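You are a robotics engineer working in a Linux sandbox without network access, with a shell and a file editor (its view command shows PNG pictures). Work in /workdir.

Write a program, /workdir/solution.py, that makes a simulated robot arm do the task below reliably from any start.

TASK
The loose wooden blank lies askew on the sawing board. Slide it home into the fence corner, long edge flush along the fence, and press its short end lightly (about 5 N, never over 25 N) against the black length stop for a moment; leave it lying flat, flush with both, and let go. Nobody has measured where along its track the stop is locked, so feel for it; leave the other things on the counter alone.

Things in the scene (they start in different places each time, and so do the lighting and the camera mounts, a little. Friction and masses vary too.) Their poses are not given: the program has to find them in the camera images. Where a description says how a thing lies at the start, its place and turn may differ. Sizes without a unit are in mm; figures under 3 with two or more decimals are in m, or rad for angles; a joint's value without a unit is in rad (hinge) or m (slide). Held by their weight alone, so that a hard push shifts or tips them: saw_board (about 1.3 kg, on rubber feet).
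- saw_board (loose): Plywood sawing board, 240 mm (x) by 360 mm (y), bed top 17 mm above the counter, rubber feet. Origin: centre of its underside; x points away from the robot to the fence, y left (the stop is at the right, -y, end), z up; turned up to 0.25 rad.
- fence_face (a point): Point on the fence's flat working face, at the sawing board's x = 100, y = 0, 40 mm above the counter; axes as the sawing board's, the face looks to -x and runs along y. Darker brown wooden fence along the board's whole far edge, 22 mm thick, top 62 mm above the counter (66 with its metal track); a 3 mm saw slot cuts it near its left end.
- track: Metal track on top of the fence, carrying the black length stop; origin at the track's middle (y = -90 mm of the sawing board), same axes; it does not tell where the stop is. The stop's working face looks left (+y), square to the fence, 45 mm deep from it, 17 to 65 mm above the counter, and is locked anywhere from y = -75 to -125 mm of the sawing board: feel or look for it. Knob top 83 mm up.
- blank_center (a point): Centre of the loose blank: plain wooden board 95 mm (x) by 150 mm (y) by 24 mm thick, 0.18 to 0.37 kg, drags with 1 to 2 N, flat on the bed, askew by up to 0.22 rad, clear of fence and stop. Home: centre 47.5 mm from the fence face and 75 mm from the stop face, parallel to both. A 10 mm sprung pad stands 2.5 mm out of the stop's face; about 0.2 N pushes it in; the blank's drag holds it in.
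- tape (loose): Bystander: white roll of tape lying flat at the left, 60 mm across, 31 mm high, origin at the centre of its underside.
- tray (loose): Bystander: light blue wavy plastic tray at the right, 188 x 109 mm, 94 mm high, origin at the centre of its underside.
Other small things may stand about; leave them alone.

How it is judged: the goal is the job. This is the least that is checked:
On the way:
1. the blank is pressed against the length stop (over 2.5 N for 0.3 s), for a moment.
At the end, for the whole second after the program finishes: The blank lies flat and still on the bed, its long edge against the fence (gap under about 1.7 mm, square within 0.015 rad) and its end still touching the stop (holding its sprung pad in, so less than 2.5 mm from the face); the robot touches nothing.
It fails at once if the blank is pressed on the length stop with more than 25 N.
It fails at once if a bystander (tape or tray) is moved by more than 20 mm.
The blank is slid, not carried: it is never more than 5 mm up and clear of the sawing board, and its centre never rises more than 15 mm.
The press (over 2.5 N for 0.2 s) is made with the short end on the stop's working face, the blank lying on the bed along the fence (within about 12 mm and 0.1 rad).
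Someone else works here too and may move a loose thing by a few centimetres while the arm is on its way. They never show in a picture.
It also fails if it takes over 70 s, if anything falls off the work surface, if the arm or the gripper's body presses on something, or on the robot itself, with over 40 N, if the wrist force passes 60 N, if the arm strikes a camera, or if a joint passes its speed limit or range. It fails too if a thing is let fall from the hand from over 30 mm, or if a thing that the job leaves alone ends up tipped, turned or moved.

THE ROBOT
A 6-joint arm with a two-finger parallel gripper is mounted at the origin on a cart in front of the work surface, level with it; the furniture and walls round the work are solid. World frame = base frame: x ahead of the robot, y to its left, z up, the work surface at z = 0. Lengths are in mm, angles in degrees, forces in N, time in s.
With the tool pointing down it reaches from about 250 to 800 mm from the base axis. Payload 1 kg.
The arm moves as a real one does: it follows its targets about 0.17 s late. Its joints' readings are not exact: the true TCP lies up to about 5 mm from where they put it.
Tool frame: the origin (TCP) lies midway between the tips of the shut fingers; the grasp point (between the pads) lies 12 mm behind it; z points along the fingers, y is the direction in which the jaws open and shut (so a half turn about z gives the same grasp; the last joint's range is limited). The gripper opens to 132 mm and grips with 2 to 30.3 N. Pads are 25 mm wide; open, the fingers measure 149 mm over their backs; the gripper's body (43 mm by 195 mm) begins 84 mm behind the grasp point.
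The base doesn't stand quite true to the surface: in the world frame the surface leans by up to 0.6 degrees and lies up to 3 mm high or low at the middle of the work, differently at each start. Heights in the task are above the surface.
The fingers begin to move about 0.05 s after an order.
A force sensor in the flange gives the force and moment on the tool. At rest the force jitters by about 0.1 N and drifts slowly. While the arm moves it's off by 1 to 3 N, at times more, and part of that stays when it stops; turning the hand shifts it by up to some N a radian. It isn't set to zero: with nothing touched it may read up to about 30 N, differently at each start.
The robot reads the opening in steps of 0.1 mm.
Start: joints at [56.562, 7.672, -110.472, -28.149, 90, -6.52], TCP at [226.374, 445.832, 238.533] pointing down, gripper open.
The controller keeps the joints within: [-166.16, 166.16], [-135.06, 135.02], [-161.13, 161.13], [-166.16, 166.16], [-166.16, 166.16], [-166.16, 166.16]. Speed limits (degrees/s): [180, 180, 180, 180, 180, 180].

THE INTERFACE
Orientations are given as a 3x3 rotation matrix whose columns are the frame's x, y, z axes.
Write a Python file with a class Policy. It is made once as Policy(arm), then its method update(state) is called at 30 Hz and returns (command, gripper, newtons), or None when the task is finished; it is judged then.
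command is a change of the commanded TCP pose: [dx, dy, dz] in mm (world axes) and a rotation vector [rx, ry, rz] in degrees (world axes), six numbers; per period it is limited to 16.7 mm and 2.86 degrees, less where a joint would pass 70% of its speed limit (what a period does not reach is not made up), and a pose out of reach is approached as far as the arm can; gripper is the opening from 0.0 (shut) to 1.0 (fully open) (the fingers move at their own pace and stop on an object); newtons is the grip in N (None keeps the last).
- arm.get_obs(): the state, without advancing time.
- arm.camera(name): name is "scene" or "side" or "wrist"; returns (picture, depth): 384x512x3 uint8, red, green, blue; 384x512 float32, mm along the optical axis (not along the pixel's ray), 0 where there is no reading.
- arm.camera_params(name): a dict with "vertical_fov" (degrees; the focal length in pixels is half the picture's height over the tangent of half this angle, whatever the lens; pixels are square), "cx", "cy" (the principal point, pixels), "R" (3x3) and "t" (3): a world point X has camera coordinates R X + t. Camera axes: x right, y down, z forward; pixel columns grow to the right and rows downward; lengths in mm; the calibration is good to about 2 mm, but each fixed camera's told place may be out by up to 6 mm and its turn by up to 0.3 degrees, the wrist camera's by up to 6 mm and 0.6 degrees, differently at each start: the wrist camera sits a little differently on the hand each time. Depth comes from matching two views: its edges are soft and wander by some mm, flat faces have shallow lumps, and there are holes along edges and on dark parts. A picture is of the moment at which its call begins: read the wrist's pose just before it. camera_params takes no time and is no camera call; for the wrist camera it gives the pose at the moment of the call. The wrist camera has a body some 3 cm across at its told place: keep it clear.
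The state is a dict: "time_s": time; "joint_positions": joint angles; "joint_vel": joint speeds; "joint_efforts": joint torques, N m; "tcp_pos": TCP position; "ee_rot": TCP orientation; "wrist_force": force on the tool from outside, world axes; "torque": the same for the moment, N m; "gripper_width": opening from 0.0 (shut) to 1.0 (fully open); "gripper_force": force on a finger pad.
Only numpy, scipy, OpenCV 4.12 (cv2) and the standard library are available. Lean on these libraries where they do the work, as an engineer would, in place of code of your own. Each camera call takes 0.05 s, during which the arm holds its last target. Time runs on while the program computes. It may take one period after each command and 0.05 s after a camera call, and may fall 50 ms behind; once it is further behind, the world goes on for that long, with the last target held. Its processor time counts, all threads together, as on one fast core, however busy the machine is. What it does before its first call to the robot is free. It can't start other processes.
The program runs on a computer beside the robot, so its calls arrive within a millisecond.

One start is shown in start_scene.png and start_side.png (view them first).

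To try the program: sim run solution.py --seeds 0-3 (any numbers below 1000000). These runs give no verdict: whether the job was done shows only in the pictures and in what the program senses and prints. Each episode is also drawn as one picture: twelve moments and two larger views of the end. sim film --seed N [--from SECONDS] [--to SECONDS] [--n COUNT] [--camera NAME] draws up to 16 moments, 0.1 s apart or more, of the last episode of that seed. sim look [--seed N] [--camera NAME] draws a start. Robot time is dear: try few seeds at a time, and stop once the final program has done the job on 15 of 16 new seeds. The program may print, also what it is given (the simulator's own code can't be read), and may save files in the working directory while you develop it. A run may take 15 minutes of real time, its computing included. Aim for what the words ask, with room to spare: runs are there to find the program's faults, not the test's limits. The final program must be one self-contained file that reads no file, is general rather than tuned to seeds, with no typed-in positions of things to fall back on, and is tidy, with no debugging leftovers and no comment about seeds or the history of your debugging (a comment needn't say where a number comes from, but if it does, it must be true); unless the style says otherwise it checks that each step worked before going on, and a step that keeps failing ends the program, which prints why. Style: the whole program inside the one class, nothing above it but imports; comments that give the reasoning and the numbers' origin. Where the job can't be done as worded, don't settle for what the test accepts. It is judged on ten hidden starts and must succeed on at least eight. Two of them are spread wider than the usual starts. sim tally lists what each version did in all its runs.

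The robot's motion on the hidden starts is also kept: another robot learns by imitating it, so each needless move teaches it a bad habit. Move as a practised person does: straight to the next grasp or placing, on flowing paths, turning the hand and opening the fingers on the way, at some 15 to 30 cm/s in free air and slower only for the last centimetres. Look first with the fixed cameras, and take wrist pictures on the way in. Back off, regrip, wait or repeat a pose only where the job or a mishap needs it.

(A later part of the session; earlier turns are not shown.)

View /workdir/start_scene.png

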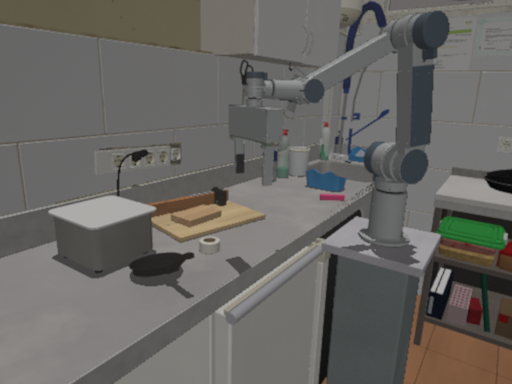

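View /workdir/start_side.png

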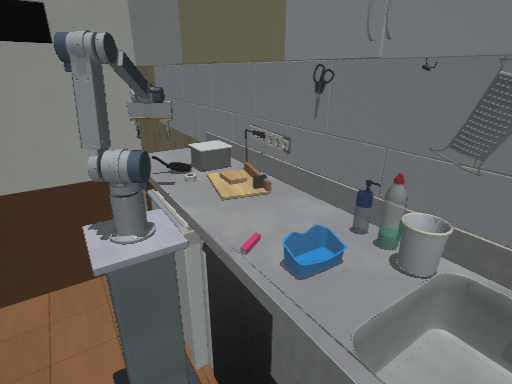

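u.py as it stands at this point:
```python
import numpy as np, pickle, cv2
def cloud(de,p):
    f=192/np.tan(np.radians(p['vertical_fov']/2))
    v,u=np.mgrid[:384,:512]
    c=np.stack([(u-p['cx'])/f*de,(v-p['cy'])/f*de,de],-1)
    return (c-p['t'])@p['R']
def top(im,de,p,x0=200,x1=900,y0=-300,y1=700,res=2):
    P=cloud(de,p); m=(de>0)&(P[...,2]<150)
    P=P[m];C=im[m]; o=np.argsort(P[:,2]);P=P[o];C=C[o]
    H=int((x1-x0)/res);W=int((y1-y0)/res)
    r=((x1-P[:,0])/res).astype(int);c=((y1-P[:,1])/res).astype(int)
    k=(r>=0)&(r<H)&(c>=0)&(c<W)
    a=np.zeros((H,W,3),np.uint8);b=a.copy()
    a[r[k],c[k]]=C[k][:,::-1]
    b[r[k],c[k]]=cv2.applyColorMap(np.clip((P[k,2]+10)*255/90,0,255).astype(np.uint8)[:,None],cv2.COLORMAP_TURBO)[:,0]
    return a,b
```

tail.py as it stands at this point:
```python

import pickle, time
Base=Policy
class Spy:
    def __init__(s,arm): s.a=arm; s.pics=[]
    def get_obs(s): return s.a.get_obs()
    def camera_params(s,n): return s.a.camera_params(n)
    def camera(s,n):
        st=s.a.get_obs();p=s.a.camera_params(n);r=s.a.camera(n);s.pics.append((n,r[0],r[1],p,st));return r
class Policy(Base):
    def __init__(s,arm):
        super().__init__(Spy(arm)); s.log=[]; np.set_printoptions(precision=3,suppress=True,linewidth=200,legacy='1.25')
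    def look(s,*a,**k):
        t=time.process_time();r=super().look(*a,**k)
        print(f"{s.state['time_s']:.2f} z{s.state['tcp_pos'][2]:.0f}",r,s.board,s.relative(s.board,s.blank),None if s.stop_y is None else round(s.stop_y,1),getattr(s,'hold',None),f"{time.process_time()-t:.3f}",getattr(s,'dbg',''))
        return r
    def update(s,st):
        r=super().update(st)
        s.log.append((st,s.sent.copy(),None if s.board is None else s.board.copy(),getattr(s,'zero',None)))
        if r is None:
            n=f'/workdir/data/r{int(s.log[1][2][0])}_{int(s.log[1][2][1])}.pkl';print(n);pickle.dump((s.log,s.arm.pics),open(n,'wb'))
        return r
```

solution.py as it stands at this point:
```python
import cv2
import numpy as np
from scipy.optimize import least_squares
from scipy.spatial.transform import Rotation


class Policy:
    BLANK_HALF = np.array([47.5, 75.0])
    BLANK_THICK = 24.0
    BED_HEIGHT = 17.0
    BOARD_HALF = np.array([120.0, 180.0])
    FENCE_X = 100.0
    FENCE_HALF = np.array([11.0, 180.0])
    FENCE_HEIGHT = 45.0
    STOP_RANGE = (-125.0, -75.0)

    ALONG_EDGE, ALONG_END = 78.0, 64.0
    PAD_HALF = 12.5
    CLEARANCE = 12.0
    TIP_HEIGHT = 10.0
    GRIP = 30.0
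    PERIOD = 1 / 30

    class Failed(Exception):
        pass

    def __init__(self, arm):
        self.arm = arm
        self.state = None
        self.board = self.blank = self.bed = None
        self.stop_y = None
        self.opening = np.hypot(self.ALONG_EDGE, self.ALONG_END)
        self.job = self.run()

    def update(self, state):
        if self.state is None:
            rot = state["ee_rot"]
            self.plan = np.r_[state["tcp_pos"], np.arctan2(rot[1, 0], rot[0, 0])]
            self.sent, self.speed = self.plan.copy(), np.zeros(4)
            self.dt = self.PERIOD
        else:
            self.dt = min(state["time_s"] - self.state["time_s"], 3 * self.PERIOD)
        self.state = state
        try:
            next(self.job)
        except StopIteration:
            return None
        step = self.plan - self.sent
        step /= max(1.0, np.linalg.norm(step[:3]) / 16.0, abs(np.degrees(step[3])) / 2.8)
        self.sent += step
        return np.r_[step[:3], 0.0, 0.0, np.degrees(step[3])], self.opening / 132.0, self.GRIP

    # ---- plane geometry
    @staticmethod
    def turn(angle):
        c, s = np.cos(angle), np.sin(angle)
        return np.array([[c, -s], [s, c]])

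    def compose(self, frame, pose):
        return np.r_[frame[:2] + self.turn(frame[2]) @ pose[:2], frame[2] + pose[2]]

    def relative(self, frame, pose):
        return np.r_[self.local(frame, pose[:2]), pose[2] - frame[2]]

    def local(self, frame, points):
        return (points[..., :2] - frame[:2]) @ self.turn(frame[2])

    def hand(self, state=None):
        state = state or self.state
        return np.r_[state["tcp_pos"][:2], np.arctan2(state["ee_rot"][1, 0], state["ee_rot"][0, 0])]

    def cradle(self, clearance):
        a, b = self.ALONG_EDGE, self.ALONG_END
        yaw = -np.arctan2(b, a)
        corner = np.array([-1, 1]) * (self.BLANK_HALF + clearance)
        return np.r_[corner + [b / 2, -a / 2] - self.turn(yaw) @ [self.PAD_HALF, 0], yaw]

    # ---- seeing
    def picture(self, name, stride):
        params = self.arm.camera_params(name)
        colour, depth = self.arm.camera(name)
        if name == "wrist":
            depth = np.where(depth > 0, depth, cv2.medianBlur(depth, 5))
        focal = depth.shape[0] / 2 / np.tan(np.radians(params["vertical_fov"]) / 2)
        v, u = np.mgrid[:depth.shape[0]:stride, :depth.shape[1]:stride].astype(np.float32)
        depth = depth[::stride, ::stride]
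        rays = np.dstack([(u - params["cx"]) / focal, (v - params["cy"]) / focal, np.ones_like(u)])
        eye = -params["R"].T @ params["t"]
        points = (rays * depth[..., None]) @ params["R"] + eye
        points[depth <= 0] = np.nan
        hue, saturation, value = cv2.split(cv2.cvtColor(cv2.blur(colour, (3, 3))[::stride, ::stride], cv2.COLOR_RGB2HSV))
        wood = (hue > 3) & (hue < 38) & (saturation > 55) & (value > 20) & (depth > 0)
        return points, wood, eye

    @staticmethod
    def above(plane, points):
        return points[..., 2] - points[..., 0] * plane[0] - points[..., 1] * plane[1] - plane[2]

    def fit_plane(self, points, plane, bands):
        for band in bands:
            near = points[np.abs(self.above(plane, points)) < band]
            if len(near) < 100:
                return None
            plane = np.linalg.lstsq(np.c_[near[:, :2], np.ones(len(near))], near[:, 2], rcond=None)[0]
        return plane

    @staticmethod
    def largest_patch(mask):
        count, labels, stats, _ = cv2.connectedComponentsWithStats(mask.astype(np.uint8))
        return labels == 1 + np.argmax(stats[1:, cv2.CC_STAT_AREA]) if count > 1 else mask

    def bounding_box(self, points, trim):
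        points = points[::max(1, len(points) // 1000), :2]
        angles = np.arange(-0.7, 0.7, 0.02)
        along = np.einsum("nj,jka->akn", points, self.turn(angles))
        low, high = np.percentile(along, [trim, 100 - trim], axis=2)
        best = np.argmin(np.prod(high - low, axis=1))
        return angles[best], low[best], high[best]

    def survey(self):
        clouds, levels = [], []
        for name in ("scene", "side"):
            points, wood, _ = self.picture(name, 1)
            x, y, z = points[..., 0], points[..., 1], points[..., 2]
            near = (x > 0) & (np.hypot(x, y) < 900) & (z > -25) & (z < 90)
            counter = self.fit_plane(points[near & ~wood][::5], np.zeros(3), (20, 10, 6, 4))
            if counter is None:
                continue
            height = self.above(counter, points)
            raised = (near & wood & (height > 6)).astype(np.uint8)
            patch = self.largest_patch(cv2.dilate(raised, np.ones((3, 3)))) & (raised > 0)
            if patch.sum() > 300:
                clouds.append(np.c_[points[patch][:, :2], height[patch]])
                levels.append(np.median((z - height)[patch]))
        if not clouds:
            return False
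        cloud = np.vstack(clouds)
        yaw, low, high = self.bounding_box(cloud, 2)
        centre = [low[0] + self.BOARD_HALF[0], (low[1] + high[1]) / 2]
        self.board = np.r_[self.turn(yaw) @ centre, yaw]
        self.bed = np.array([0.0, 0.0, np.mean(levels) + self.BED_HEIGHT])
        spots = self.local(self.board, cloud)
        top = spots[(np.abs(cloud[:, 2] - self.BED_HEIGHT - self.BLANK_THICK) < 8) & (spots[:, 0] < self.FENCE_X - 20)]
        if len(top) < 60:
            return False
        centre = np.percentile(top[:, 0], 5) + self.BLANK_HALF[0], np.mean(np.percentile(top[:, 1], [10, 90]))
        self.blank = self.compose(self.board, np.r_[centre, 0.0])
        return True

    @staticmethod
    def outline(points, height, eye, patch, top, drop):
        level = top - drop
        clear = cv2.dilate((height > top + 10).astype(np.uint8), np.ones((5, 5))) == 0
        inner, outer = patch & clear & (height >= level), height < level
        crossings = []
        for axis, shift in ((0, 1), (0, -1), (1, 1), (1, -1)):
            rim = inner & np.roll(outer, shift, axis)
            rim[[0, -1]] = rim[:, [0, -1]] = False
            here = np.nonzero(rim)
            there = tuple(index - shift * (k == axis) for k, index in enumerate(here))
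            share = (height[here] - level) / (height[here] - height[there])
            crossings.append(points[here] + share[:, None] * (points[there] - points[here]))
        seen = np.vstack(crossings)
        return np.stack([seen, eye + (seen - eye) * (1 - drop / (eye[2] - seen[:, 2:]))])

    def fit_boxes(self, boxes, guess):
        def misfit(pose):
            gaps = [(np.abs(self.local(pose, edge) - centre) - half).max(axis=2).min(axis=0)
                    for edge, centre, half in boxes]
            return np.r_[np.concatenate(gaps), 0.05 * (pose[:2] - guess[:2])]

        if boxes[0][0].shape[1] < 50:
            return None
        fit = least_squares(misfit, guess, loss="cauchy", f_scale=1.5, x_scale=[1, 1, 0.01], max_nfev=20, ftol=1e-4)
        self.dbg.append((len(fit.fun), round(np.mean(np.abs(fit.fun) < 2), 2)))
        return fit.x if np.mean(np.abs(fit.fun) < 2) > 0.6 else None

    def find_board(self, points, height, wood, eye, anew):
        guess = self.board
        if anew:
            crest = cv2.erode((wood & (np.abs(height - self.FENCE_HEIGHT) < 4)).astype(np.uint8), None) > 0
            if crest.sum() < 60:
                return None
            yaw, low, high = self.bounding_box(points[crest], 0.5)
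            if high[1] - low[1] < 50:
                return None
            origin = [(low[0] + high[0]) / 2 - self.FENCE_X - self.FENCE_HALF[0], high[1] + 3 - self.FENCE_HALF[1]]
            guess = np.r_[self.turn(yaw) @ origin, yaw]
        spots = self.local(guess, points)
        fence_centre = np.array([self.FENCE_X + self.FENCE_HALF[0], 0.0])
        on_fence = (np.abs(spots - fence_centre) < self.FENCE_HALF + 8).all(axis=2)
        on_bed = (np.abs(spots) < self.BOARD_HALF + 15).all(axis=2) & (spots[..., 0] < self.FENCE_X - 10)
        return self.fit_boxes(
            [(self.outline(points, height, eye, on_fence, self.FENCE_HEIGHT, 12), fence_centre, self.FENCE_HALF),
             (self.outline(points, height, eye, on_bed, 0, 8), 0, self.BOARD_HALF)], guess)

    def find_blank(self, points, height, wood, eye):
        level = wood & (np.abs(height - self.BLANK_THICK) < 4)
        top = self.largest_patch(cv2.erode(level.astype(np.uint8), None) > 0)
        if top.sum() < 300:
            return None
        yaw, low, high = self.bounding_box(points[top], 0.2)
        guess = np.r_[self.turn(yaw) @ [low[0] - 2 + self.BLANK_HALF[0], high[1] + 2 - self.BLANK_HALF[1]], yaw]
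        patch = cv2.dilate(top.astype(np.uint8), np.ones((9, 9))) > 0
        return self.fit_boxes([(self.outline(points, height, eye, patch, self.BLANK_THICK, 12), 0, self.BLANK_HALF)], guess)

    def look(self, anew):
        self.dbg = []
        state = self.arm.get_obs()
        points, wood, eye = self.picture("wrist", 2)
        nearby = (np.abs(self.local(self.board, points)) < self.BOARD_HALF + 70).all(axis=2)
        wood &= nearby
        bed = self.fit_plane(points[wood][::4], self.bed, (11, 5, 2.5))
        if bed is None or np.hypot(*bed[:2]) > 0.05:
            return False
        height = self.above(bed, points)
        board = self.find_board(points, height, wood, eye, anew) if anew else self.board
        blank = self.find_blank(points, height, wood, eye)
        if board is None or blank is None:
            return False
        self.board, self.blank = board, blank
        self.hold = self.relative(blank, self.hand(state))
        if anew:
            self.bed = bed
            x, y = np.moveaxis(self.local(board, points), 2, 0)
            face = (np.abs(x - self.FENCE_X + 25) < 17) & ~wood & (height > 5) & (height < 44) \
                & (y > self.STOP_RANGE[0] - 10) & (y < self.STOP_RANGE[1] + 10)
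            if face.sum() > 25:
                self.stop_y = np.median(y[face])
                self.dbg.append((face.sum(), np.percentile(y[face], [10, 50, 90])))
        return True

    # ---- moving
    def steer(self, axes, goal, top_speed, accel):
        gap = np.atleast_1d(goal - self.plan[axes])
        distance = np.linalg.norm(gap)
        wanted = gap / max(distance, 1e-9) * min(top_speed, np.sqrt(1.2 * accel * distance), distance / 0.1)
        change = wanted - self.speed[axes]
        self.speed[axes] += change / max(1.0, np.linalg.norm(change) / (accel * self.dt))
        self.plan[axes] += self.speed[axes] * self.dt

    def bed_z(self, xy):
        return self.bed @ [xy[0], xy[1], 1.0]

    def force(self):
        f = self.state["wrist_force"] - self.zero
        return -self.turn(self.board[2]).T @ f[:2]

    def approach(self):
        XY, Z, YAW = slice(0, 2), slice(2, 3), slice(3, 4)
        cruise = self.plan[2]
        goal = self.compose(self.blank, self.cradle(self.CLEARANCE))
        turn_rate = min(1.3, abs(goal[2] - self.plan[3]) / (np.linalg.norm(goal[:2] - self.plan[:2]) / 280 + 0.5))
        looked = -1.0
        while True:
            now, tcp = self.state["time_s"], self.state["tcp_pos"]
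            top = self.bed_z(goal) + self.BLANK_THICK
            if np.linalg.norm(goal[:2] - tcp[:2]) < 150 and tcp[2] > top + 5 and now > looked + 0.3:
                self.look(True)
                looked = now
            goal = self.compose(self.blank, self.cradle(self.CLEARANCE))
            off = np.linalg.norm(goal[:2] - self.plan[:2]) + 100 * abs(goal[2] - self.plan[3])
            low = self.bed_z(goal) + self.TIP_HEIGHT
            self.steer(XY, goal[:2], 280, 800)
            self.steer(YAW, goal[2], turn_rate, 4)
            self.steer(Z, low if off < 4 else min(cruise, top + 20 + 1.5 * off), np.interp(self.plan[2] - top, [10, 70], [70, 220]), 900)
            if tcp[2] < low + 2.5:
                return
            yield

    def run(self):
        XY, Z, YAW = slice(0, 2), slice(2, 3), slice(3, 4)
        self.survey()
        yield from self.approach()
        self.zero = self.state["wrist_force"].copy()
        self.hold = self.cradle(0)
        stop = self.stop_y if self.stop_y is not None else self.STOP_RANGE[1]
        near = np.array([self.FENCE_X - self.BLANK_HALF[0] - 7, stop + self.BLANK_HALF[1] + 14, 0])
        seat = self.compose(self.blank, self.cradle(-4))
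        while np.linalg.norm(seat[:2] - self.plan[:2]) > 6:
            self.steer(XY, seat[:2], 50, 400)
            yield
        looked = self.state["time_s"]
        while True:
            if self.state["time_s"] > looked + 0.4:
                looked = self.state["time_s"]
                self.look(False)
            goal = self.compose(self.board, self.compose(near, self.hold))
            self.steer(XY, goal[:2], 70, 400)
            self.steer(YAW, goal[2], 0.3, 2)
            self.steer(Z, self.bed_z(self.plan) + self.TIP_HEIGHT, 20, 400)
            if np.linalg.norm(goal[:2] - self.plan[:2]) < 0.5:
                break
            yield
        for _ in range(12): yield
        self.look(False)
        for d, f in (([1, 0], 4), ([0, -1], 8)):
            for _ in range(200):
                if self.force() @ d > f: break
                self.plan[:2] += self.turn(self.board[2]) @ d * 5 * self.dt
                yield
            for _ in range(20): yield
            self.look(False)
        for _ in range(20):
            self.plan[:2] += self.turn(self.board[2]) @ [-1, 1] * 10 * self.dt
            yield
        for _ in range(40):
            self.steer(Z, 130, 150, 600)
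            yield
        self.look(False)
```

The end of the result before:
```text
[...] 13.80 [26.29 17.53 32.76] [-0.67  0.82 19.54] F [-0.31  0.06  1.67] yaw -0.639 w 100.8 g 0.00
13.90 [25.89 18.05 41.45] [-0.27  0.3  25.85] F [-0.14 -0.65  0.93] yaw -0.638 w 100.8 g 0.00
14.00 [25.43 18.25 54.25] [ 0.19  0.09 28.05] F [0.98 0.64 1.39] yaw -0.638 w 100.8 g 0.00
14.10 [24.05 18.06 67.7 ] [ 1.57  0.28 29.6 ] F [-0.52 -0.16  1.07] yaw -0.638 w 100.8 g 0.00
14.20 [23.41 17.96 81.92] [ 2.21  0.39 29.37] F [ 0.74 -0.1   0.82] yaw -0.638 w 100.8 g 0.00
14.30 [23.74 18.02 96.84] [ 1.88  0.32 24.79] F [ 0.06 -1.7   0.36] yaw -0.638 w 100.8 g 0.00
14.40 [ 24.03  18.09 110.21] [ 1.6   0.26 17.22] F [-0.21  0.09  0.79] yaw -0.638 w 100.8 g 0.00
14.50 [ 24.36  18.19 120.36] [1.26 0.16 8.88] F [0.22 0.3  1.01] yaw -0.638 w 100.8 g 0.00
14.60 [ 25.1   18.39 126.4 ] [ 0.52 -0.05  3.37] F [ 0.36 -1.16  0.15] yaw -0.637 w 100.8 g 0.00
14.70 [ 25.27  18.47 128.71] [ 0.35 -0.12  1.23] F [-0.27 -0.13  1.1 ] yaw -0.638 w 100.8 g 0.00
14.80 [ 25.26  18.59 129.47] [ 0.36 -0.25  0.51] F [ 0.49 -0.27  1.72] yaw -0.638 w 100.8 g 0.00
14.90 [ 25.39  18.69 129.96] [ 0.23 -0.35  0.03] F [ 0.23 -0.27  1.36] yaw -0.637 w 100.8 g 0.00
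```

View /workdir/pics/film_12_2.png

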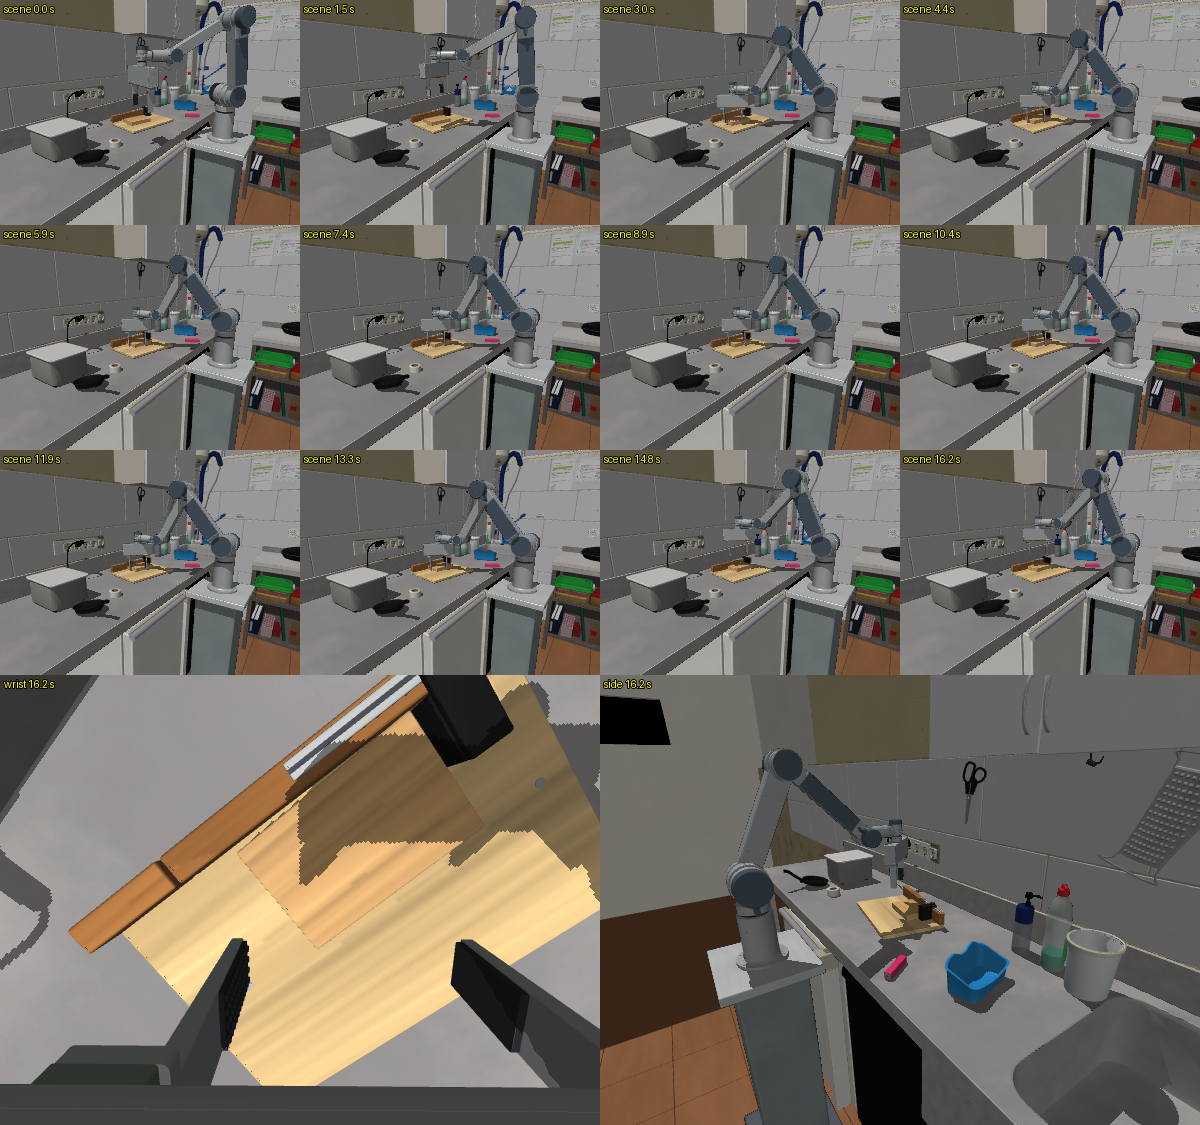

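```bash
cd /workdir; cat > solution.py <<'E'
import cv2
import numpy as np
from scipy.optimize import least_squares


class Policy:
    """Slides the blank into the fence corner, cradled between the open fingers.

    The blank is too long to grip lengthwise, and a grip across it would put a finger between
    it and the fence. So the hand comes down diagonally over its near left corner, one finger
    behind the long edge and one behind the short end. Pushed by either finger the blank swings
    into the other, so it seats itself and then follows the hand, turns included.

    Poses are (x, y, yaw) in mm and rad; a hand pose is the TCP and the heading of the tool's x.
    """

    # Sizes from the task. Heights are above the bed, places in the sawing board's frame.
    BLANK_HALF = np.array([47.5, 75.0])
    BLANK_THICK = 24.0
    BOARD_HALF = np.array([120.0, 180.0])
    BED_ABOVE_COUNTER = 17.0
    FENCE_X = 100.0
    FENCE_HALF = np.array([11.0, 180.0])
    FENCE_HEIGHT = 62.0 - 17.0
    STOP_RANGE = (-125.0, -75.0)
    FULL_OPENING = 132.0
    PAD_HALF = 12.5
    PERIOD = 1 / 30
    LAG = 0.17

    # Where the fingers touch, from the near left corner. Mid-edge lays the blank flat on the
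    # fence; 64 mm along the end is in line with the stop's face (50 to 95 mm), so the press
    # does not lever the blank off the fence.
    ALONG_EDGE, ALONG_END = 77.0, 64.0
    CLEARANCE = 10.0     # from each finger to the blank on the way down
    TIP_HEIGHT = 11.0    # about mid-thickness: the camera's 6 mm error fits above and below
    GRIP = 30.0          # nothing is gripped; this keeps the jaws from being wedged open

    # The pictures place fence and stop to about 1.5 mm; the rest of the way is felt.
    SHORT_OF_HOME = np.array([-2.5, 6.0])
    # The board was measured to skid at about 7 N, which has to cover press, drag and fence.
    PRESS = 4.7
    FENCE_FORCE = 1.5

    TRIES = 3
    TIME_LIMIT = 62.0    # leaves time to let go within the task's 70 s
    XY, Z, YAW = slice(0, 2), slice(2, 3), slice(3, 4)

    class Mishap(Exception):
        """A step did not work; the text says why."""

    def __init__(self, arm):
        self.arm = arm
        self.state = None
        self.board = self.blank = None      # world poses
        self.bed = None                     # plane z = a x + b y + c
        self.stop_y = None                  # the stop's face on the board, once seen
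        self.seen_hand = None               # the hand's pose in the last good wrist picture
        self.mount_error = None             # of the wrist camera, tool axes
        self.forces = []                    # wrist readings, one a period
        self.zero = np.zeros(3)
        self.cradle_opening = self.opening = np.hypot(self.ALONG_EDGE, self.ALONG_END)
        self.job = self.run()

    def update(self, state):
        """Advances the job, which moves self.plan (x, y, z, yaw), and sends the arm after it."""
        if self.state is None:
            self.plan = np.insert(self.hand(state), 2, state["tcp_pos"][2])
            self.sent, self.speed, self.dt = self.plan.copy(), np.zeros(4), self.PERIOD
        else:
            # Time spent on a picture is made up, so that the motion keeps its pace.
            self.dt = np.clip(state["time_s"] - self.state["time_s"], self.PERIOD, 3 * self.PERIOD)
        self.state = state
        self.forces.append(np.array(state["wrist_force"]))
        try:
            next(self.job)
        except StopIteration:
            return None
        # Stay under the controller's 16.7 mm and 2.86 degrees a period, or the excess is lost.
        step = self.plan - self.sent
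        step /= max(1.0, np.linalg.norm(step[:3]) / 16.0, abs(np.degrees(step[3])) / 2.8)
        self.sent += step
        return np.r_[step[:3], 0.0, 0.0, np.degrees(step[3])], self.opening / self.FULL_OPENING, self.GRIP

    # ------------------------------------------------------------------ the job

    def run(self):
        if not any(self.survey() for _ in range(self.TRIES)):
            print("Giving up: the fixed cameras show no sawing board with a blank on it.")
            return
        for _ in range(self.TRIES):
            trouble = None
            try:
                yield from self.reach()
                drag = yield from self.slide()
                yield from self.feel_fence(drag)
                yield from self.press_stop(drag)
            except self.Mishap as mishap:
                trouble = str(mishap)
            fault = yield from self.let_go()
            trouble = trouble or fault
            if trouble is None:
                print("Done: the blank was pressed on the stop and lies home.")
                return
            print(f"Not done yet: {trouble}.")
            if self.state["time_s"] > self.TIME_LIMIT - 12:    # a try takes up to about 12 s
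                break
        print(f"Giving up: {trouble}.")

    def reach(self):
        """One arc from wherever the hand is down into the cradle, re-aimed by wrist pictures."""
        start, cruise = self.state["time_s"], self.plan[2]
        goal = self.compose(self.blank, self.cradle(self.CLEARANCE))
        # The turn ends just after the travel: while it is unfinished the stop is in the picture.
        travel_time = np.linalg.norm(goal[:2] - self.plan[:2]) / 280
        turn_rate = np.clip(abs(goal[2] - self.plan[3]) / (travel_time + 0.5), 0.5, 1.3)
        tried, confirmed = -np.inf, False
        while True:
            now, tcp = self.state["time_s"], self.state["tcp_pos"]
            top = self.bed_z(goal) + self.BLANK_THICK
            self.check_time(start + 9, "the wrist camera gave no steady view of board and blank")

            # Things may be moved meanwhile, so the last picture is taken as late as the fingers
            # can still be kept above the blank.
            last_chance = self.plan[2] < top + 30
            if not last_chance:
                confirmed = False
            near = np.linalg.norm(goal[:2] - tcp[:2]) < 130
            if near and not confirmed and now > tried + (0.1 if last_chance else 0.3):
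                tried = now
                confirmed = self.look() and last_chance
                goal = self.compose(self.blank, self.cradle(self.CLEARANCE))

            # The hand sinks in a funnel: the further a finger is off its place, the higher it stays.
            off = np.linalg.norm(goal[:2] - self.plan[:2]) + 50 * abs(goal[2] - self.plan[3])
            if confirmed and off < 4:
                height = self.bed_z(goal) + self.TIP_HEIGHT
            else:
                height = min(cruise, top + 10 + 1.7 * off)
            self.steer(self.XY, goal[:2], 280, 800)
            self.steer(self.YAW, goal[2], turn_rate, 4)
            self.steer(self.Z, height, np.interp(self.plan[2] - top, [10, 70], [60, 220]), 900)
            self.opening = self.cradle_opening

            # Turning shifts the sensor's zero, so it is taken just above the blank.
            if tcp[2] > top + 7:
                self.zero = np.mean(self.forces[-8:], axis=0)
            elif self.push()[2] < -6 or self.pad_force() > 2:
                raise self.Mishap("a finger landed on something")
            if tcp[2] < top - 5:
                return
            yield

    def slide(self):
        """Takes up the blank and slides it, squaring it, to just short of home. Returns its drag."""
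        start = tried = self.state["time_s"]
        hold = self.cradle(0)    # the hand's pose on the blank
        pads, seated = [], False
        while True:
            now = self.state["time_s"]
            self.check_time(start + 6, "the blank did not follow the hand")
            pads.append(self.pad_force())
            if min(pads[-3:]) > 7 or np.linalg.norm(self.push()) > 15:
                raise self.Mishap("the blank met something on its way")

            # The blank settles a little turned between the fingers; pictures tell by how much.
            if now > tried + 0.35 and np.median(pads[-7:]) > 0.3:
                tried = now
                if self.look():
                    hold = self.relative(self.blank, self.seen_hand)

            # While the blank is askew its corners stand out, so it is kept that much further off.
            skew = abs(self.plan[3] - hold[2] - self.board[2])
            aim = self.home()[:2] + self.SHORT_OF_HOME + skew * self.BLANK_HALF[::-1] * [-1, 1]
            if not seated:
                # First both fingers close in together, with 3 mm to spare.
                lies = self.relative(self.board, self.blank)
                aim = [min(lies[0] + 3, aim[0]), max(lies[1] - 3, aim[1])]
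            goal = self.compose(self.board, self.compose(np.r_[aim, 0.0 if seated else lies[2]], hold))
            self.steer(self.XY, goal[:2], 80 if seated else 50, 300)
            self.steer(self.YAW, goal[2], 0.45, 2)
            self.steer(self.Z, self.bed_z(self.plan) + self.TIP_HEIGHT, 60, 900)

            left = np.linalg.norm(goal[:2] - self.plan[:2])
            if seated and left < 0.5 and skew < 0.004:
                self.speed[:] = 0
                return np.clip(np.median(pads[-20:]), 1.0, 2.0)    # the task's range of drag
            seated = seated or left < 4
            yield

    def feel_fence(self, drag):
        """Creeps across until the fence is felt."""
        # The contact measured about 10 N/mm: with the arm's lag, 3 mm/s keeps it under the skid force.
        creep = np.array([3.0, 0.0])
        start = self.state["time_s"]
        while self.pad_force() < 1.3 * drag + 1.0 and self.push()[0] < drag + 4:
            self.check_time(start + 4, "the fence was not felt")
            self.shift(creep * self.dt)
            yield
        self.shift(-creep * self.LAG)    # takes back the travel that the arm has yet to make

    def press_stop(self, drag):
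        """Feels along the fence for the stop and presses on it for half a second."""
        wanted = drag + self.PRESS
        start, held, met = self.state["time_s"], 0.0, None
        while held < 0.5:
            self.check_time(start + 15, "the press on the stop did not build up")
            across, along = self.push()[:2] * [1, -1]
            # The wrist's zero wanders by a newton or more, the pads' does not: both must agree.
            along = min(along, self.pad_force())
            y = self.local(self.board, self.state["tcp_pos"])[1]
            blank_y = self.relative(self.board, self.blank)[1] + y - self.local(self.board, self.seen_hand)[1]
            if blank_y - self.BLANK_HALF[1] < self.STOP_RANGE[0] - 10:
                raise self.Mishap("the stop was not felt along its track")
            if self.pad_force() > 18:
                raise self.Mishap("the blank jammed")

            # Once the stop is met, a hand that still moves on is skidding the board: push no harder.
            if along < drag + 2.5:
                met = None
            elif met is None:
                met = y
            skidding = met is not None and met - y > 1.0
            held = held + self.dt if skidding or along > wanted - 0.8 else 0.0

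            # Speeds in mm/s per N, low enough not to ring with the lag on about 2 N/mm along the
            # fence and 10 N/mm across it.
            forward = 0.0 if skidding else np.clip(1.5 * (wanted - along), -4, 7)
            self.shift(np.array([np.clip(0.4 * (self.FENCE_FORCE - across), -1.5, 1.0), -forward]) * self.dt)
            yield

    def let_go(self):
        """Opens the fingers, lifts away and looks. Returns what is wrong with the blank, or None."""
        # Opening takes each finger off its face while its rub points into the corner; drawing
        # the hand back instead would drag the blank along on the rubber pads.
        tcp = self.state["tcp_pos"]
        start, relaxed = self.state["time_s"], tcp[:2].copy()
        clear = self.bed_z(tcp) + 130    # high enough to have blank, fence and stop in the picture
        self.speed[:] = 0
        self.plan[2] = max(self.plan[2], tcp[2])
        while self.state["tcp_pos"][2] < clear - 3 and self.state["time_s"] < start + 3:
            self.opening = min(self.opening + 60 * self.dt, self.cradle_opening + 18)
            self.steer(self.XY, relaxed, 50, 400)
            if self.state["time_s"] > start + 0.2:
                self.steer(self.Z, clear, 200, 700)
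            yield
        self.speed[:] = 0

        if not any(self.look() for _ in range(self.TRIES)):
            return "the blank could not be seen for the final check"
        x, y, skew = self.relative(self.board, self.blank) - self.home()
        if -x > 1.5 or abs(skew) > 0.015 or y > 2.3:
            return f"the blank lies {-x:.1f} mm off the fence, {y:.1f} mm off the stop, {skew:.3f} rad askew"
        return None

    def check_time(self, deadline, reason):
        if self.state["time_s"] > min(deadline, self.TIME_LIMIT):
            raise self.Mishap(reason)

    # ------------------------------------------------------------------ moving and feeling

    def steer(self, axes, goal, top_speed, accel):
        """Moves some axes of the plan one step toward a goal that may change, without a jolt."""
        gap = np.atleast_1d(goal - self.plan[axes])
        distance = np.linalg.norm(gap)
        # Brakes at 60% of accel, and eases in over the last 0.1 s.
        pace = min(top_speed, np.sqrt(1.2 * accel * distance), distance / 0.1)
        change = gap / max(distance, 1e-9) * pace - self.speed[axes]
        self.speed[axes] += change / max(1.0, np.linalg.norm(change) / (accel * self.dt))
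        self.plan[axes] += self.speed[axes] * self.dt

    def shift(self, step):
        """Moves the plan by a step in the board's axes."""
        self.plan[:2] += self.turn(self.board[2]) @ step

    def push(self):
        """The force that the hand exerts, in the board's axes."""
        force = self.zero - np.mean(self.forces[-2:], axis=0)
        return np.r_[force[:2] @ self.turn(self.board[2]), force[2]]

    def pad_force(self):
        """Both fingers' pushes added up; compared with the wrist, the reading is their mean."""
        return 2 * self.state["gripper_force"]

    # ------------------------------------------------------------------ plane geometry

    @staticmethod
    def turn(angle):
        c, s = np.cos(angle), np.sin(angle)
        return np.array([[c, -s], [s, c]])

    @staticmethod
    def hand(state):
        return np.r_[state["tcp_pos"][:2], np.arctan2(state["ee_rot"][1, 0], state["ee_rot"][0, 0])]

    def local(self, frame, points):
        return (points[..., :2] - frame[:2]) @ self.turn(frame[2])

    def relative(self, frame, pose):
        return np.r_[self.local(frame, pose), pose[2] - frame[2]]

    def compose(self, frame, pose):
        return np.r_[frame[:2] + self.turn(frame[2]) @ pose[:2], frame[2] + pose[2]]

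    def cradle(self, clearance):
        """The hand's pose on the blank with the pads' leading edges this far from its faces."""
        yaw = -np.arctan2(self.ALONG_END, self.ALONG_EDGE)
        corner = (self.BLANK_HALF + clearance) * [-1, 1]
        between_fingers = corner + [self.ALONG_END / 2, -self.ALONG_EDGE / 2]
        return np.r_[between_fingers - self.turn(yaw) @ [self.PAD_HALF, 0.0], yaw]

    def home(self):
        """The blank's home on the board; an unseen stop is felt for from the near end of its range."""
        stop_y = self.STOP_RANGE[1] if self.stop_y is None else self.stop_y
        return np.array([self.FENCE_X - self.BLANK_HALF[0], stop_y + self.BLANK_HALF[1], 0.0])

    def bed_z(self, place):
        return self.bed @ [place[0], place[1], 1.0]

    # ------------------------------------------------------------------ seeing

    def survey(self):
        """Rough poses of board and blank from the fixed cameras: good enough to set off."""
        clouds, levels = [], []
        for name in ("scene", "side"):
            points, wood, _ = self.picture(name, 1)
            x, y, z = np.moveaxis(points, 2, 0)
            in_reach = (x > 0) & (x * x + y * y < 900 ** 2) & (z > -25) & (z < 90)
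            # Each camera measures heights from its own view of the counter, which cancels its error.
            counter = self.fit_plane(points[in_reach & ~wood][::5], np.zeros(3), (20, 10, 6, 4))
            if counter is None:
                continue
            height = self.above(counter, points)
            raised = in_reach & wood & (height > 6)
            patch = self.largest_patch(self.grown(raised, 3)) & raised
            if patch.sum() > 300:
                clouds.append(np.c_[points[patch][:, :2], height[patch] - self.BED_ABOVE_COUNTER])
                levels.append(np.median((z - height)[patch]))
        if not clouds:
            return False
        cloud = np.vstack(clouds)
        yaw, low, high = self.bounding_box(cloud, 2)
        self.board = np.r_[self.turn(yaw) @ [low[0] + self.BOARD_HALF[0], (low[1] + high[1]) / 2], yaw]
        self.bed = np.array([0.0, 0.0, np.mean(levels) + self.BED_ABOVE_COUNTER])
        spots = self.local(self.board, cloud)
        top = spots[(np.abs(cloud[:, 2] - self.BLANK_THICK) < 8) & (spots[:, 0] < self.FENCE_X - 20)]
        if len(top) < 60:
            return False
        # Both cameras see the blank's near edge well; its far edge blurs into the fence.
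        centre = np.percentile(top[:, 0], 5) + self.BLANK_HALF[0], np.mean(np.percentile(top[:, 1], [10, 90]))
        self.blank = self.compose(self.board, np.r_[centre, 0.0])
        return True

    def look(self):
        """Updates board, blank and stop from one wrist picture. Goes by height, as shadows fool colour."""
        state = self.arm.get_obs()
        points, wood, eye = self.picture("wrist", 2)
        if self.mount_error is None:
            self.mount_error = self.find_mount_error(points, state)
        correction = state["ee_rot"] @ self.mount_error
        points, eye = points - correction, eye - correction

        wood &= self.inside(self.local(self.board, points), self.BOARD_HALF + 70)
        bed = self.fit_plane(points[wood][::4], self.bed, (11, 5, 2.5))
        if bed is None or np.hypot(*bed[:2]) > 0.05:
            return False
        height = self.above(bed, points)
        board = self.find_board(points, height, wood, eye)
        blank = self.find_blank(points, height, wood, eye)
        if board is None or blank is None:
            return False
        self.bed, self.board, self.blank, self.seen_hand = bed, board, blank, self.hand(state)

        # The stop's face is the only thing not of wood that stands beside the fence there.
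        x, y = np.moveaxis(self.local(board, points), 2, 0)
        face = (~wood & (np.abs(x - self.FENCE_X + 25) < 17) & (height > 5) & (height < 42)
                & (y > self.STOP_RANGE[0] - 10) & (y < self.STOP_RANGE[1] + 10))
        if face.sum() > 25:
            self.stop_y = np.median(y[face])
        return True

    def find_mount_error(self, points, state):
        """How far off the wrist camera shows the fingers, whose true place on the hand is known."""
        x, y, z = np.moveaxis((points - state["tcp_pos"]) @ state["ee_rot"], 2, 0)
        half_opening = state["gripper_width"] * self.FULL_OPENING / 2
        fronts, sides = [], []
        for side in (-1, 1):
            finger = (z > -45) & (z < -15) & (np.abs(x) < 25) & (np.abs(side * y - half_opening) < 15)
            if finger.sum() < 50:
                return np.zeros(3)
            fronts.append(np.percentile(x[finger], 92))
            sides.append(np.median(y[finger & (x < fronts[-1] - 4)]))
        return np.array([np.mean(fronts) - self.PAD_HALF, np.mean(sides), 0.0])

    def find_board(self, points, height, wood, eye):
        """The board's pose from the outlines of fence and bed, or None."""
        # The first guess comes from the fence's top in this picture, in case the board was moved.
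        crest = self.shrunk(wood & (np.abs(height - self.FENCE_HEIGHT) < 4))
        if crest.sum() < 60:
            return None
        yaw, low, high = self.bounding_box(points[crest], 0.5)
        if high[1] - low[1] < 50:
            return None
        middle = (low[0] + high[0]) / 2
        x, y = np.moveaxis(points[..., :2] @ self.turn(yaw), 2, 0)
        end_in_view = np.sum((np.abs(x - middle) < 8) & (y > high[1]) & (height < -10)) > 15
        along = high[1] + 3 - self.FENCE_HALF[1] if end_in_view else (self.board[:2] @ self.turn(yaw))[1]
        fence_centre = np.array([self.FENCE_X + self.FENCE_HALF[0], 0.0])
        guess = np.r_[self.turn(yaw) @ [middle - fence_centre[0], along], yaw]

        spots = self.local(guess, points)
        on_fence = self.inside(spots - fence_centre, self.FENCE_HALF + 8)
        on_bed = self.inside(spots, self.BOARD_HALF + 15) & (spots[..., 0] < self.FENCE_X - 10)
        fence = self.outline(points, height, eye, on_fence, self.FENCE_HEIGHT, 12)
        bed = self.outline(points, height, eye, on_bed, 0.0, self.BED_ABOVE_COUNTER / 2)
        return self.fit_boxes([(fence, fence_centre, self.FENCE_HALF), (bed, 0.0, self.BOARD_HALF)], guess)

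    def find_blank(self, points, height, wood, eye):
        """The blank's pose from its outline, or None."""
        top = self.largest_patch(self.shrunk(wood & (np.abs(height - self.BLANK_THICK) < 4)))
        if top.sum() < 300:
            return None
        # The guess hangs on the near left corner, which stays in view; shrinking took about 2 mm.
        yaw, low, high = self.bounding_box(points[top], 0.2)
        centre = np.array([low[0], high[1]]) + (self.BLANK_HALF - 2) * [1, -1]
        edge = self.outline(points, height, eye, self.grown(top, 9), self.BLANK_THICK, self.BLANK_THICK / 2)
        return self.fit_boxes([(edge, 0.0, self.BLANK_HALF)], np.r_[self.turn(yaw) @ centre, yaw])

    def outline(self, points, height, eye, patch, top, drop):
        """Points where a patch at height top has fallen by drop, in two readings (2 x n x 3).

        On a side that faces the camera the point lies on that side. At a hidden side it is a
        blend of near and far depth, and belongs where its ray passes the top.
        """
        level = top - drop
        inner = patch & (height >= level) & ~self.grown(height > top + 10, 5)    # not a finger's rim
        inner[[0, -1]] = inner[:, [0, -1]] = False
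        rows, columns = np.nonzero(inner)
        crossings = []
        for down, right in ((1, 0), (-1, 0), (0, 1), (0, -1)):
            rim = height[rows + down, columns + right] < level
            here, there = (rows[rim], columns[rim]), (rows[rim] + down, columns[rim] + right)
            share = (height[here] - level) / (height[here] - height[there])
            crossings.append(points[here] + share[:, None] * (points[there] - points[here]))
        seen = np.vstack(crossings)
        return np.stack([seen, eye + (seen - eye) * (1 - drop / (eye[2] - seen[:, 2:]))])

    def fit_boxes(self, boxes, guess):
        """The pose that lays rectangles (outline, centre, half size) on their outlines, or None."""
        def misfit(pose):
            # Of an outline point's two readings the wrong one always lies further out.
            gaps = [(np.abs(self.local(pose, edge) - centre) - half).max(axis=2).min(axis=0)
                    for edge, centre, half in boxes]
            # A faint pull to the guess holds any direction that the picture leaves open.
            return np.r_[np.concatenate(gaps), 0.05 * (pose[:2] - guess[:2])]

        if boxes[0][0].shape[1] < 50:
            return None
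        fit = least_squares(misfit, guess, loss="cauchy", f_scale=1.5, x_scale=[1, 1, 0.01], ftol=1e-4, max_nfev=20)
        return fit.x if np.mean(np.abs(fit.fun) < 2) > 0.6 else None

    def picture(self, name, stride):
        """World points (nan in holes), a mask of wood-coloured pixels, and the camera's place."""
        params = self.arm.camera_params(name)
        colour, depth = self.arm.camera(name)
        rows, columns = depth.shape
        depth = np.where(depth > 0, depth, cv2.medianBlur(depth, 5))[::stride, ::stride]
        focal = rows / 2 / np.tan(np.radians(params["vertical_fov"]) / 2)
        v, u = np.mgrid[:rows:stride, :columns:stride]
        rays = np.dstack([(u - params["cx"]) / focal, (v - params["cy"]) / focal, np.ones(u.shape)])
        eye = -params["R"].T @ params["t"]
        points = (rays * depth[..., None]) @ params["R"] + eye
        points[depth <= 0] = np.nan
        # In the pictures the wood's saturation is about 75 to 100, the counter's under 20.
        hsv = cv2.cvtColor(cv2.blur(colour, (3, 3))[::stride, ::stride], cv2.COLOR_RGB2HSV)
        return points, (cv2.inRange(hsv, (4, 55, 20), (38, 255, 255)) > 0) & (depth > 0), eye

    def fit_plane(self, points, plane, bands):
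        """Refits a plane to the points within ever narrower bands of it; None if too few."""
        for band in bands:
            near = points[np.abs(self.above(plane, points)) < band]
            if len(near) < 100:
                return None
            plane = np.linalg.lstsq(np.c_[near[:, :2], np.ones(len(near))], near[:, 2], rcond=None)[0]
        return plane

    def bounding_box(self, points, trim):
        """Yaw and limits of the tightest box round the points, less trim percent on each side."""
        points = points[::max(1, len(points) // 600), :2]
        angles = np.arange(-0.76, 0.77, 0.02)    # board and blank together turn by up to 0.47 rad
        low, high = np.percentile(np.einsum("nj,jka->akn", points, self.turn(angles)), [trim, 100 - trim], axis=2)
        best = np.argmin(np.prod(high - low, axis=1))
        return angles[best], low[best], high[best]

    @staticmethod
    def above(plane, points):
        return points[..., 2] - points[..., 0] * plane[0] - points[..., 1] * plane[1] - plane[2]

    @staticmethod
    def inside(spots, half):
        return (np.abs(spots[..., 0]) < half[0]) & (np.abs(spots[..., 1]) < half[1])

    @staticmethod
    def grown(mask, size):
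        return cv2.dilate(mask.astype(np.uint8), np.ones((size, size), np.uint8)) > 0

    @staticmethod
    def shrunk(mask):
        return cv2.erode(mask.astype(np.uint8), None) > 0

    @staticmethod
    def largest_patch(mask):
        count, labels, stats, _ = cv2.connectedComponentsWithStats(mask.astype(np.uint8))
        return labels == 1 + np.argmax(stats[1:, cv2.CC_STAT_AREA]) if count > 1 else mask
E
cat > tail.py <<'E'

import pickle, time
Base=Policy
class Spy:
    def __init__(s,arm): s.a=arm; s.pics=[]
    def get_obs(s): return s.a.get_obs()
    def camera_params(s,n): return s.a.camera_params(n)
    def camera(s,n):
        st=s.a.get_obs();p=s.a.camera_params(n);r=s.a.camera(n);s.pics.append((n,r[0],r[1],p,st));return r
class Policy(Base):
    def __init__(s,arm):
        super().__init__(Spy(arm)); s.log=[]; s.ph=None; s.phs=[]; np.set_printoptions(precision=3,suppress=True,linewidth=200,legacy='1.25')
    def look(s,*a,**k):
        t=time.process_time();r=super().look(*a,**k)
        print(f"{s.state['time_s']:.2f} z{s.state['tcp_pos'][2]:.0f}",r,s.board,s.relative(s.board,s.blank),None if s.stop_y is None else round(s.stop_y,1),s.relative(s.blank,s.seen_hand) if r else '',f"{time.process_time()-t:.3f}")
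        return r
    def update(s,st):
        r=super().update(st)
        g=s.job.gi_yieldfrom; ph=g.__name__ if g else None
        if ph!=s.ph: s.phs.append((ph,round(st['time_s'],2))); s.ph=ph
        s.log.append((st,s.sent.copy(),None if s.board is None else s.board.copy(),s.zero.copy()))
        if r is None:
            print(s.phs,'mount',s.mount_error,'end',s.relative(s.board,s.blank)-s.home())
            n=f'/workdir/data/r{int(s.log[1][2][0])}_{int(s.log[1][2][1])}.pkl';print(n);pickle.dump((s.log,s.arm.pics),open(n,'wb'))
        return r
E
cat > replay.py <<'E'
from u import *
import sys,time
from solution import Policy
np.set_printoptions(precision=3,suppress=True,linewidth=200,legacy='1.25')
class Arm:
    def camera_params(s,n): return s.p[0][3]
    def camera(s,n): return s.p.pop(0)[1:3]
    def get_obs(s): return s.p[0][4]
for f in sys.argv[1:]:
    A=Arm();A.p=pickle.load(open(f,'rb'))[1];P=Policy(A);print(f,P.survey(),P.board,P.relative(P.board,P.blank))
    while A.p:
        st=A.get_obs();t=time.process_time();r=P.look()
        print(f"{st['time_s']:.2f} z{st['tcp_pos'][2]:.0f}",r,P.board,P.relative(P.board,P.blank),P.stop_y and round(P.stop_y,1),P.relative(P.blank,P.seen_hand) if r else '',P.bed,f"{time.process_time()-t:.3f}")
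    print(P.mount_error,P.cradle(0))
E
OMP_NUM_THREADS=1 OPENBLAS_NUM_THREADS=1 python3 replay.py data/r529_31.pkl
```

```text
data/r529_31.pkl True [529.337  31.409  -0.2  ] [ 8.217 44.629  0.   ]
1.37 z239 False [529.337  31.409  -0.2  ] [ 8.217 44.629  0.   ] None  [ 0.     0.    15.338] 0.018
1.68 z238 True [529.293  30.63   -0.213] [ 5.503 47.036 -0.099] -95.3 [-95.735  80.695   0.063] [ 0.007  0.005 15.063] 0.023
2.00 z198 True [529.243  30.88   -0.209] [ 6.123 46.872 -0.098] -95.2 [-46.315  59.22   -0.255] [ 0.005  0.005 15.48 ] 0.024
2.32 z129 True [528.896  30.939  -0.211] [ 6.346 47.236 -0.102] -95.2 [-40.339  56.543  -0.546] [ 0.004  0.007 15.838] 0.028
2.63 z74 True [528.727  30.73   -0.213] [ 6.177 47.555 -0.098] -95.2 [-39.669  56.756  -0.68 ] [ 0.004  0.007 16.175] 0.028
4.08 z30 True [528.926  30.565  -0.211] [13.978 36.953 -0.087] -95.2 [-26.715  41.953  -0.638] [ 0.004  0.006 16.136] 0.030
4.50 z30 True [525.262  11.804  -0.211] [32.568 33.425 -0.011] -95.2 [-26.755  41.909  -0.637] [ 0.005  0.006 15.867] 0.028
5.05 z30 True [525.43   11.898  -0.212] [44.863 14.847 -0.001] -74.9 [-26.76   41.814  -0.637] [ 0.005  0.005 15.595] 0.028
7.60 z29 True [525.659  13.043  -0.213] [53.298 13.301 -0.   ] -75.6 [-26.629  42.041  -0.637] [ 0.004  0.005 15.973] 0.025
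12.85 z29 True [532.016  25.192  -0.214] [ 53.175 -19.143   0.003] -94.1 [-26.852  41.59   -0.636] [ 0.005  0.005 15.827] 0.030
14.90 z130 True [532.204  25.585  -0.214] [ 50.1   -20.208   0.034] -95.4 [-32.128  47.03   -0.67 ] [ 0.005  0.005 15.653] 0.029
[-5.125  1.23   0.   ] [-25.113  44.49   -0.693]
```

```bash
cd /workdir; python3 - <<'E'
s=open('solution.py').read()
old=s[s.index("        x, y = np.moveaxis(points[..., :2] @ self.turn(yaw), 2, 0)\n        end_in_view"):s.index("        along = high[1] + 3")]
s=s.replace(old,'''        # Its left end counts only with counter beyond it, not a finger or the picture's border.
        end = self.grown(crest & (points[..., :2] @ self.turn(yaw)[:, 1] > high[1] - 4), 15)
        end_in_view = (np.sum(height[end] < -10) > 15 and not np.any(height[end] > self.FENCE_HEIGHT + 12)
                       and end[1:-1, 1:-1].sum() == end.sum())
''')
open('solution.py','w').write(s)
E
OMP_NUM_THREADS=1 OPENBLAS_NUM_THREADS=1 python3 replay.py data/r529_31.pkl; cat solution.py tail.py > dev.py; sim run dev.py --seeds 0-2
```

```text
data/r529_31.pkl True [529.337  31.409  -0.2  ] [ 8.217 44.629  0.   ]
1.37 z239 False [529.337  31.409  -0.2  ] [ 8.217 44.629  0.   ] None  [ 0.     0.    15.338] 0.024
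1.68 z238 True [529.293  30.63   -0.213] [ 5.503 47.036 -0.099] -95.3 [-95.735  80.695   0.063] [ 0.007  0.005 15.063] 0.034
2.00 z198 True [529.243  30.88   -0.209] [ 6.123 46.872 -0.098] -95.2 [-46.315  59.22   -0.255] [ 0.005  0.005 15.48 ] 0.029
2.32 z129 True [528.896  30.939  -0.211] [ 6.346 47.236 -0.102] -95.2 [-40.339  56.543  -0.546] [ 0.004  0.007 15.838] 0.030
2.63 z74 True [528.727  30.73   -0.213] [ 6.177 47.555 -0.098] -95.2 [-39.669  56.756  -0.68 ] [ 0.004  0.007 16.175] 0.032
4.08 z30 True [528.916  30.899  -0.212] [14.025 36.641 -0.086] -95.2 [-26.715  41.953  -0.638] [ 0.004  0.006 16.136] 0.045
4.50 z30 True [529.284  30.961  -0.213] [32.63  13.909 -0.009] -95.2 [-26.755  41.909  -0.637] [ 0.005  0.006 15.867] 0.041
5.05 z30 True [529.497  30.904  -0.212] [44.885 -4.558 -0.   ] -94.3 [-26.76   41.814  -0.637] [ 0.005  0.005 15.595] 0.039
7.60 z29 True [529.486  30.744  -0.214] [53.305 -4.794  0.   ] -93.7 [-26.629  42.041  -0.637] [ 0.004  0.005 15.973] 0.036
12.85 z29 True [532.052  25.358  -0.214] [ 53.174 -19.313   0.003] -94.2 [-26.852  41.59   -0.636] [ 0.005  0.005 15.827] 0.042
14.90 z130 True [532.204  25.585  -0.214] [ 50.1   -20.208   0.034] -95.4 [-32.128  47.03   -0.67 ] [ 0.005  0.005 15.653] 0.040
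[-5.125  1.23   0.   ] [-25.113  44.49   -0.693]
seed 0: ran (11.1 s)
  peaks (forces smoothed over 0.04 s; joint_speed as a share of its limit): {'wrist_N': 8.38, 'joint_speed': 0.32}
  printed:
    1.60 z238 False [460.61  -70.747  -0.26 ] [13.345 55.578  0.   ] None  0.036
    1.92 z224 True [470.379 -63.902  -0.241] [10.068 61.193  0.016] -85.2 [-66.25   73.462  -0.198] 0.043
    2.23 z163 True [470.409 -64.99   -0.239] [10.184 61.34   0.016] -85.2 [-34.527  52.86   -0.498] 0.044
    2.48 z110 True [470.067 -65.916  -0.24 ] [ 9.893 61.669  0.016] -85.2 [-31.393  54.066  -0.659] 0.046
    3.80 z36 True [469.101 -66.456  -0.242] [14.019 57.387  0.036] -85.2 [-23.645  44.88   -0.719] 0.045
    4.15 z35 True [468.943 -66.74   -0.242] [27.468 33.242  0.003] -85.2 [-23.652  45.019  -0.72 ] 0.035
    4.53 z35 True [468.876 -67.245  -0.243] [43.191  8.253 -0.001] -83.2 [-23.668  44.887  -0.719] 0.045
    9.75 z150 True [470.556 -65.992  -0.244] [52.5   -9.626  0.004] -85.1 [-26.236  42.353  -0.724] 0.036
    Done: the blank was pressed on the stop and lies home.
    [('reach', 0.0), ('slide', 3.17), ('feel_fence', 4.62), ('press_stop', 5.95), ('let_go', 8.48), (None, 9.75)] mount [-3.806  2.447  0.   ] end [0.    0.487 0.004]
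    /workdir/data/r460_-70.pkl
seed 1: ran (10.45 s)
  peaks (forces smoothed over 0.04 s; joint_speed as a share of its limit): {'wrist_N': 6.17, 'joint_speed': 0.24}
  printed:
    1.30 z240 False [584.651  81.749   0.18 ] [-0.41  69.416  0.   ] None  0.035
    1.62 z225 True [586.843  80.855   0.223] [-0.773 70.025  0.023] -108.8 [-56.239  94.922  -0.28 ] 0.043
    1.93 z164 True [587.425  80.804   0.225] [-0.732 69.712  0.022] -108.8 [-33.672  59.177  -0.547] 0.049
    2.18 z112 True [587.885  80.343   0.228] [-0.952 69.804  0.019] -108.8 [-32.134  56.303  -0.668] 0.047
    3.50 z32 True [587.973  79.61    0.228] [ 2.488 65.109  0.018] -108.8 [-24.237  44.091  -0.703] 0.068
    3.88 z32 False [587.973  79.61    0.228] [ 2.488 65.109  0.018] -108.8  0.053
    4.27 z32 False [587.973  79.61    0.228] [ 2.488 65.109  0.018] -108.8  0.042
    4.65 z32 False [587.973  79.61    0.228] [ 2.488 65.109  0.018] -108.8  0.057
    9.10 z147 True [587.469  81.538   0.223] [ 53.06  -34.934  -0.005] -108.8 [-25.113  41.305  -0.696] 0.052
    Done: the blank was pressed on the stop and lies home.
    [('reach', 0.0), ('slide', 2.87), ('feel_fence', 4.73), ('press_stop', 5.67), ('let_go', 7.83), (None, 9.1)] mount [-2.755 -3.578  0.   ] end [ 0.56  -1.122 -0.005]
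    /workdir/data/r584_81.pkl
seed 2: ran (11.17 s)
  peaks (forces smoothed over 0.04 s; joint_speed as a share of its limit): {'wrist_N': 9.11, 'joint_speed': 0.32}
  printed:
    1.43 z239 False [529.337  31.409  -0.2  ] [ 8.217 44.629  0.   ] None  0.031
    1.75 z228 True [529.295  30.467  -0.211] [ 5.519 47.205 -0.104] -95.0 [-81.181  72.737   0.   ] 0.050
    2.07 z171 True [529.084  30.799  -0.208] [ 6.249 47.248 -0.097] -95.0 [-37.607  57.348  -0.321] 0.033
    2.38 z102 True [528.884  30.933  -0.211] [ 6.126 47.258 -0.102] -95.0 [-33.845  56.257  -0.596] 0.051
    3.67 z31 True [528.972  30.827  -0.211] [10.449 42.368 -0.09 ] -95.0 [-24.798  44.018  -0.682] 0.043
    4.05 z31 True [529.094  30.975  -0.213] [29.36  18.659 -0.003] -95.0 [-24.802  43.959  -0.681] 0.045
    4.40 z31 True [529.322  30.98   -0.213] [43.952 -3.943  0.001] -94.2 [-24.834  44.004  -0.682] 0.050
    9.82 z146 True [530.003  31.598  -0.214] [ 52.259 -20.551   0.005] -95.9 [-26.423  42.627  -0.688] 0.039
    Done: the blank was pressed on the stop and lies home.
    [('reach', 0.0), ('slide', 3.03), ('feel_fence', 4.48), ('press_stop', 5.85), ('let_go', 8.58), (None, 9.82)] mount [-5.013  1.212  0.   ] end [-0.241  0.38   0.005]
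    /workdir/data/r529_31.pkl
seed 0 drawn, picture: /workdir/pics/film_15_0.png
seed 1 drawn, picture: /workdir/pics/film_15_1.png
seed 2 drawn, picture: /workdir/pics/film_15_2.png
3 run
```

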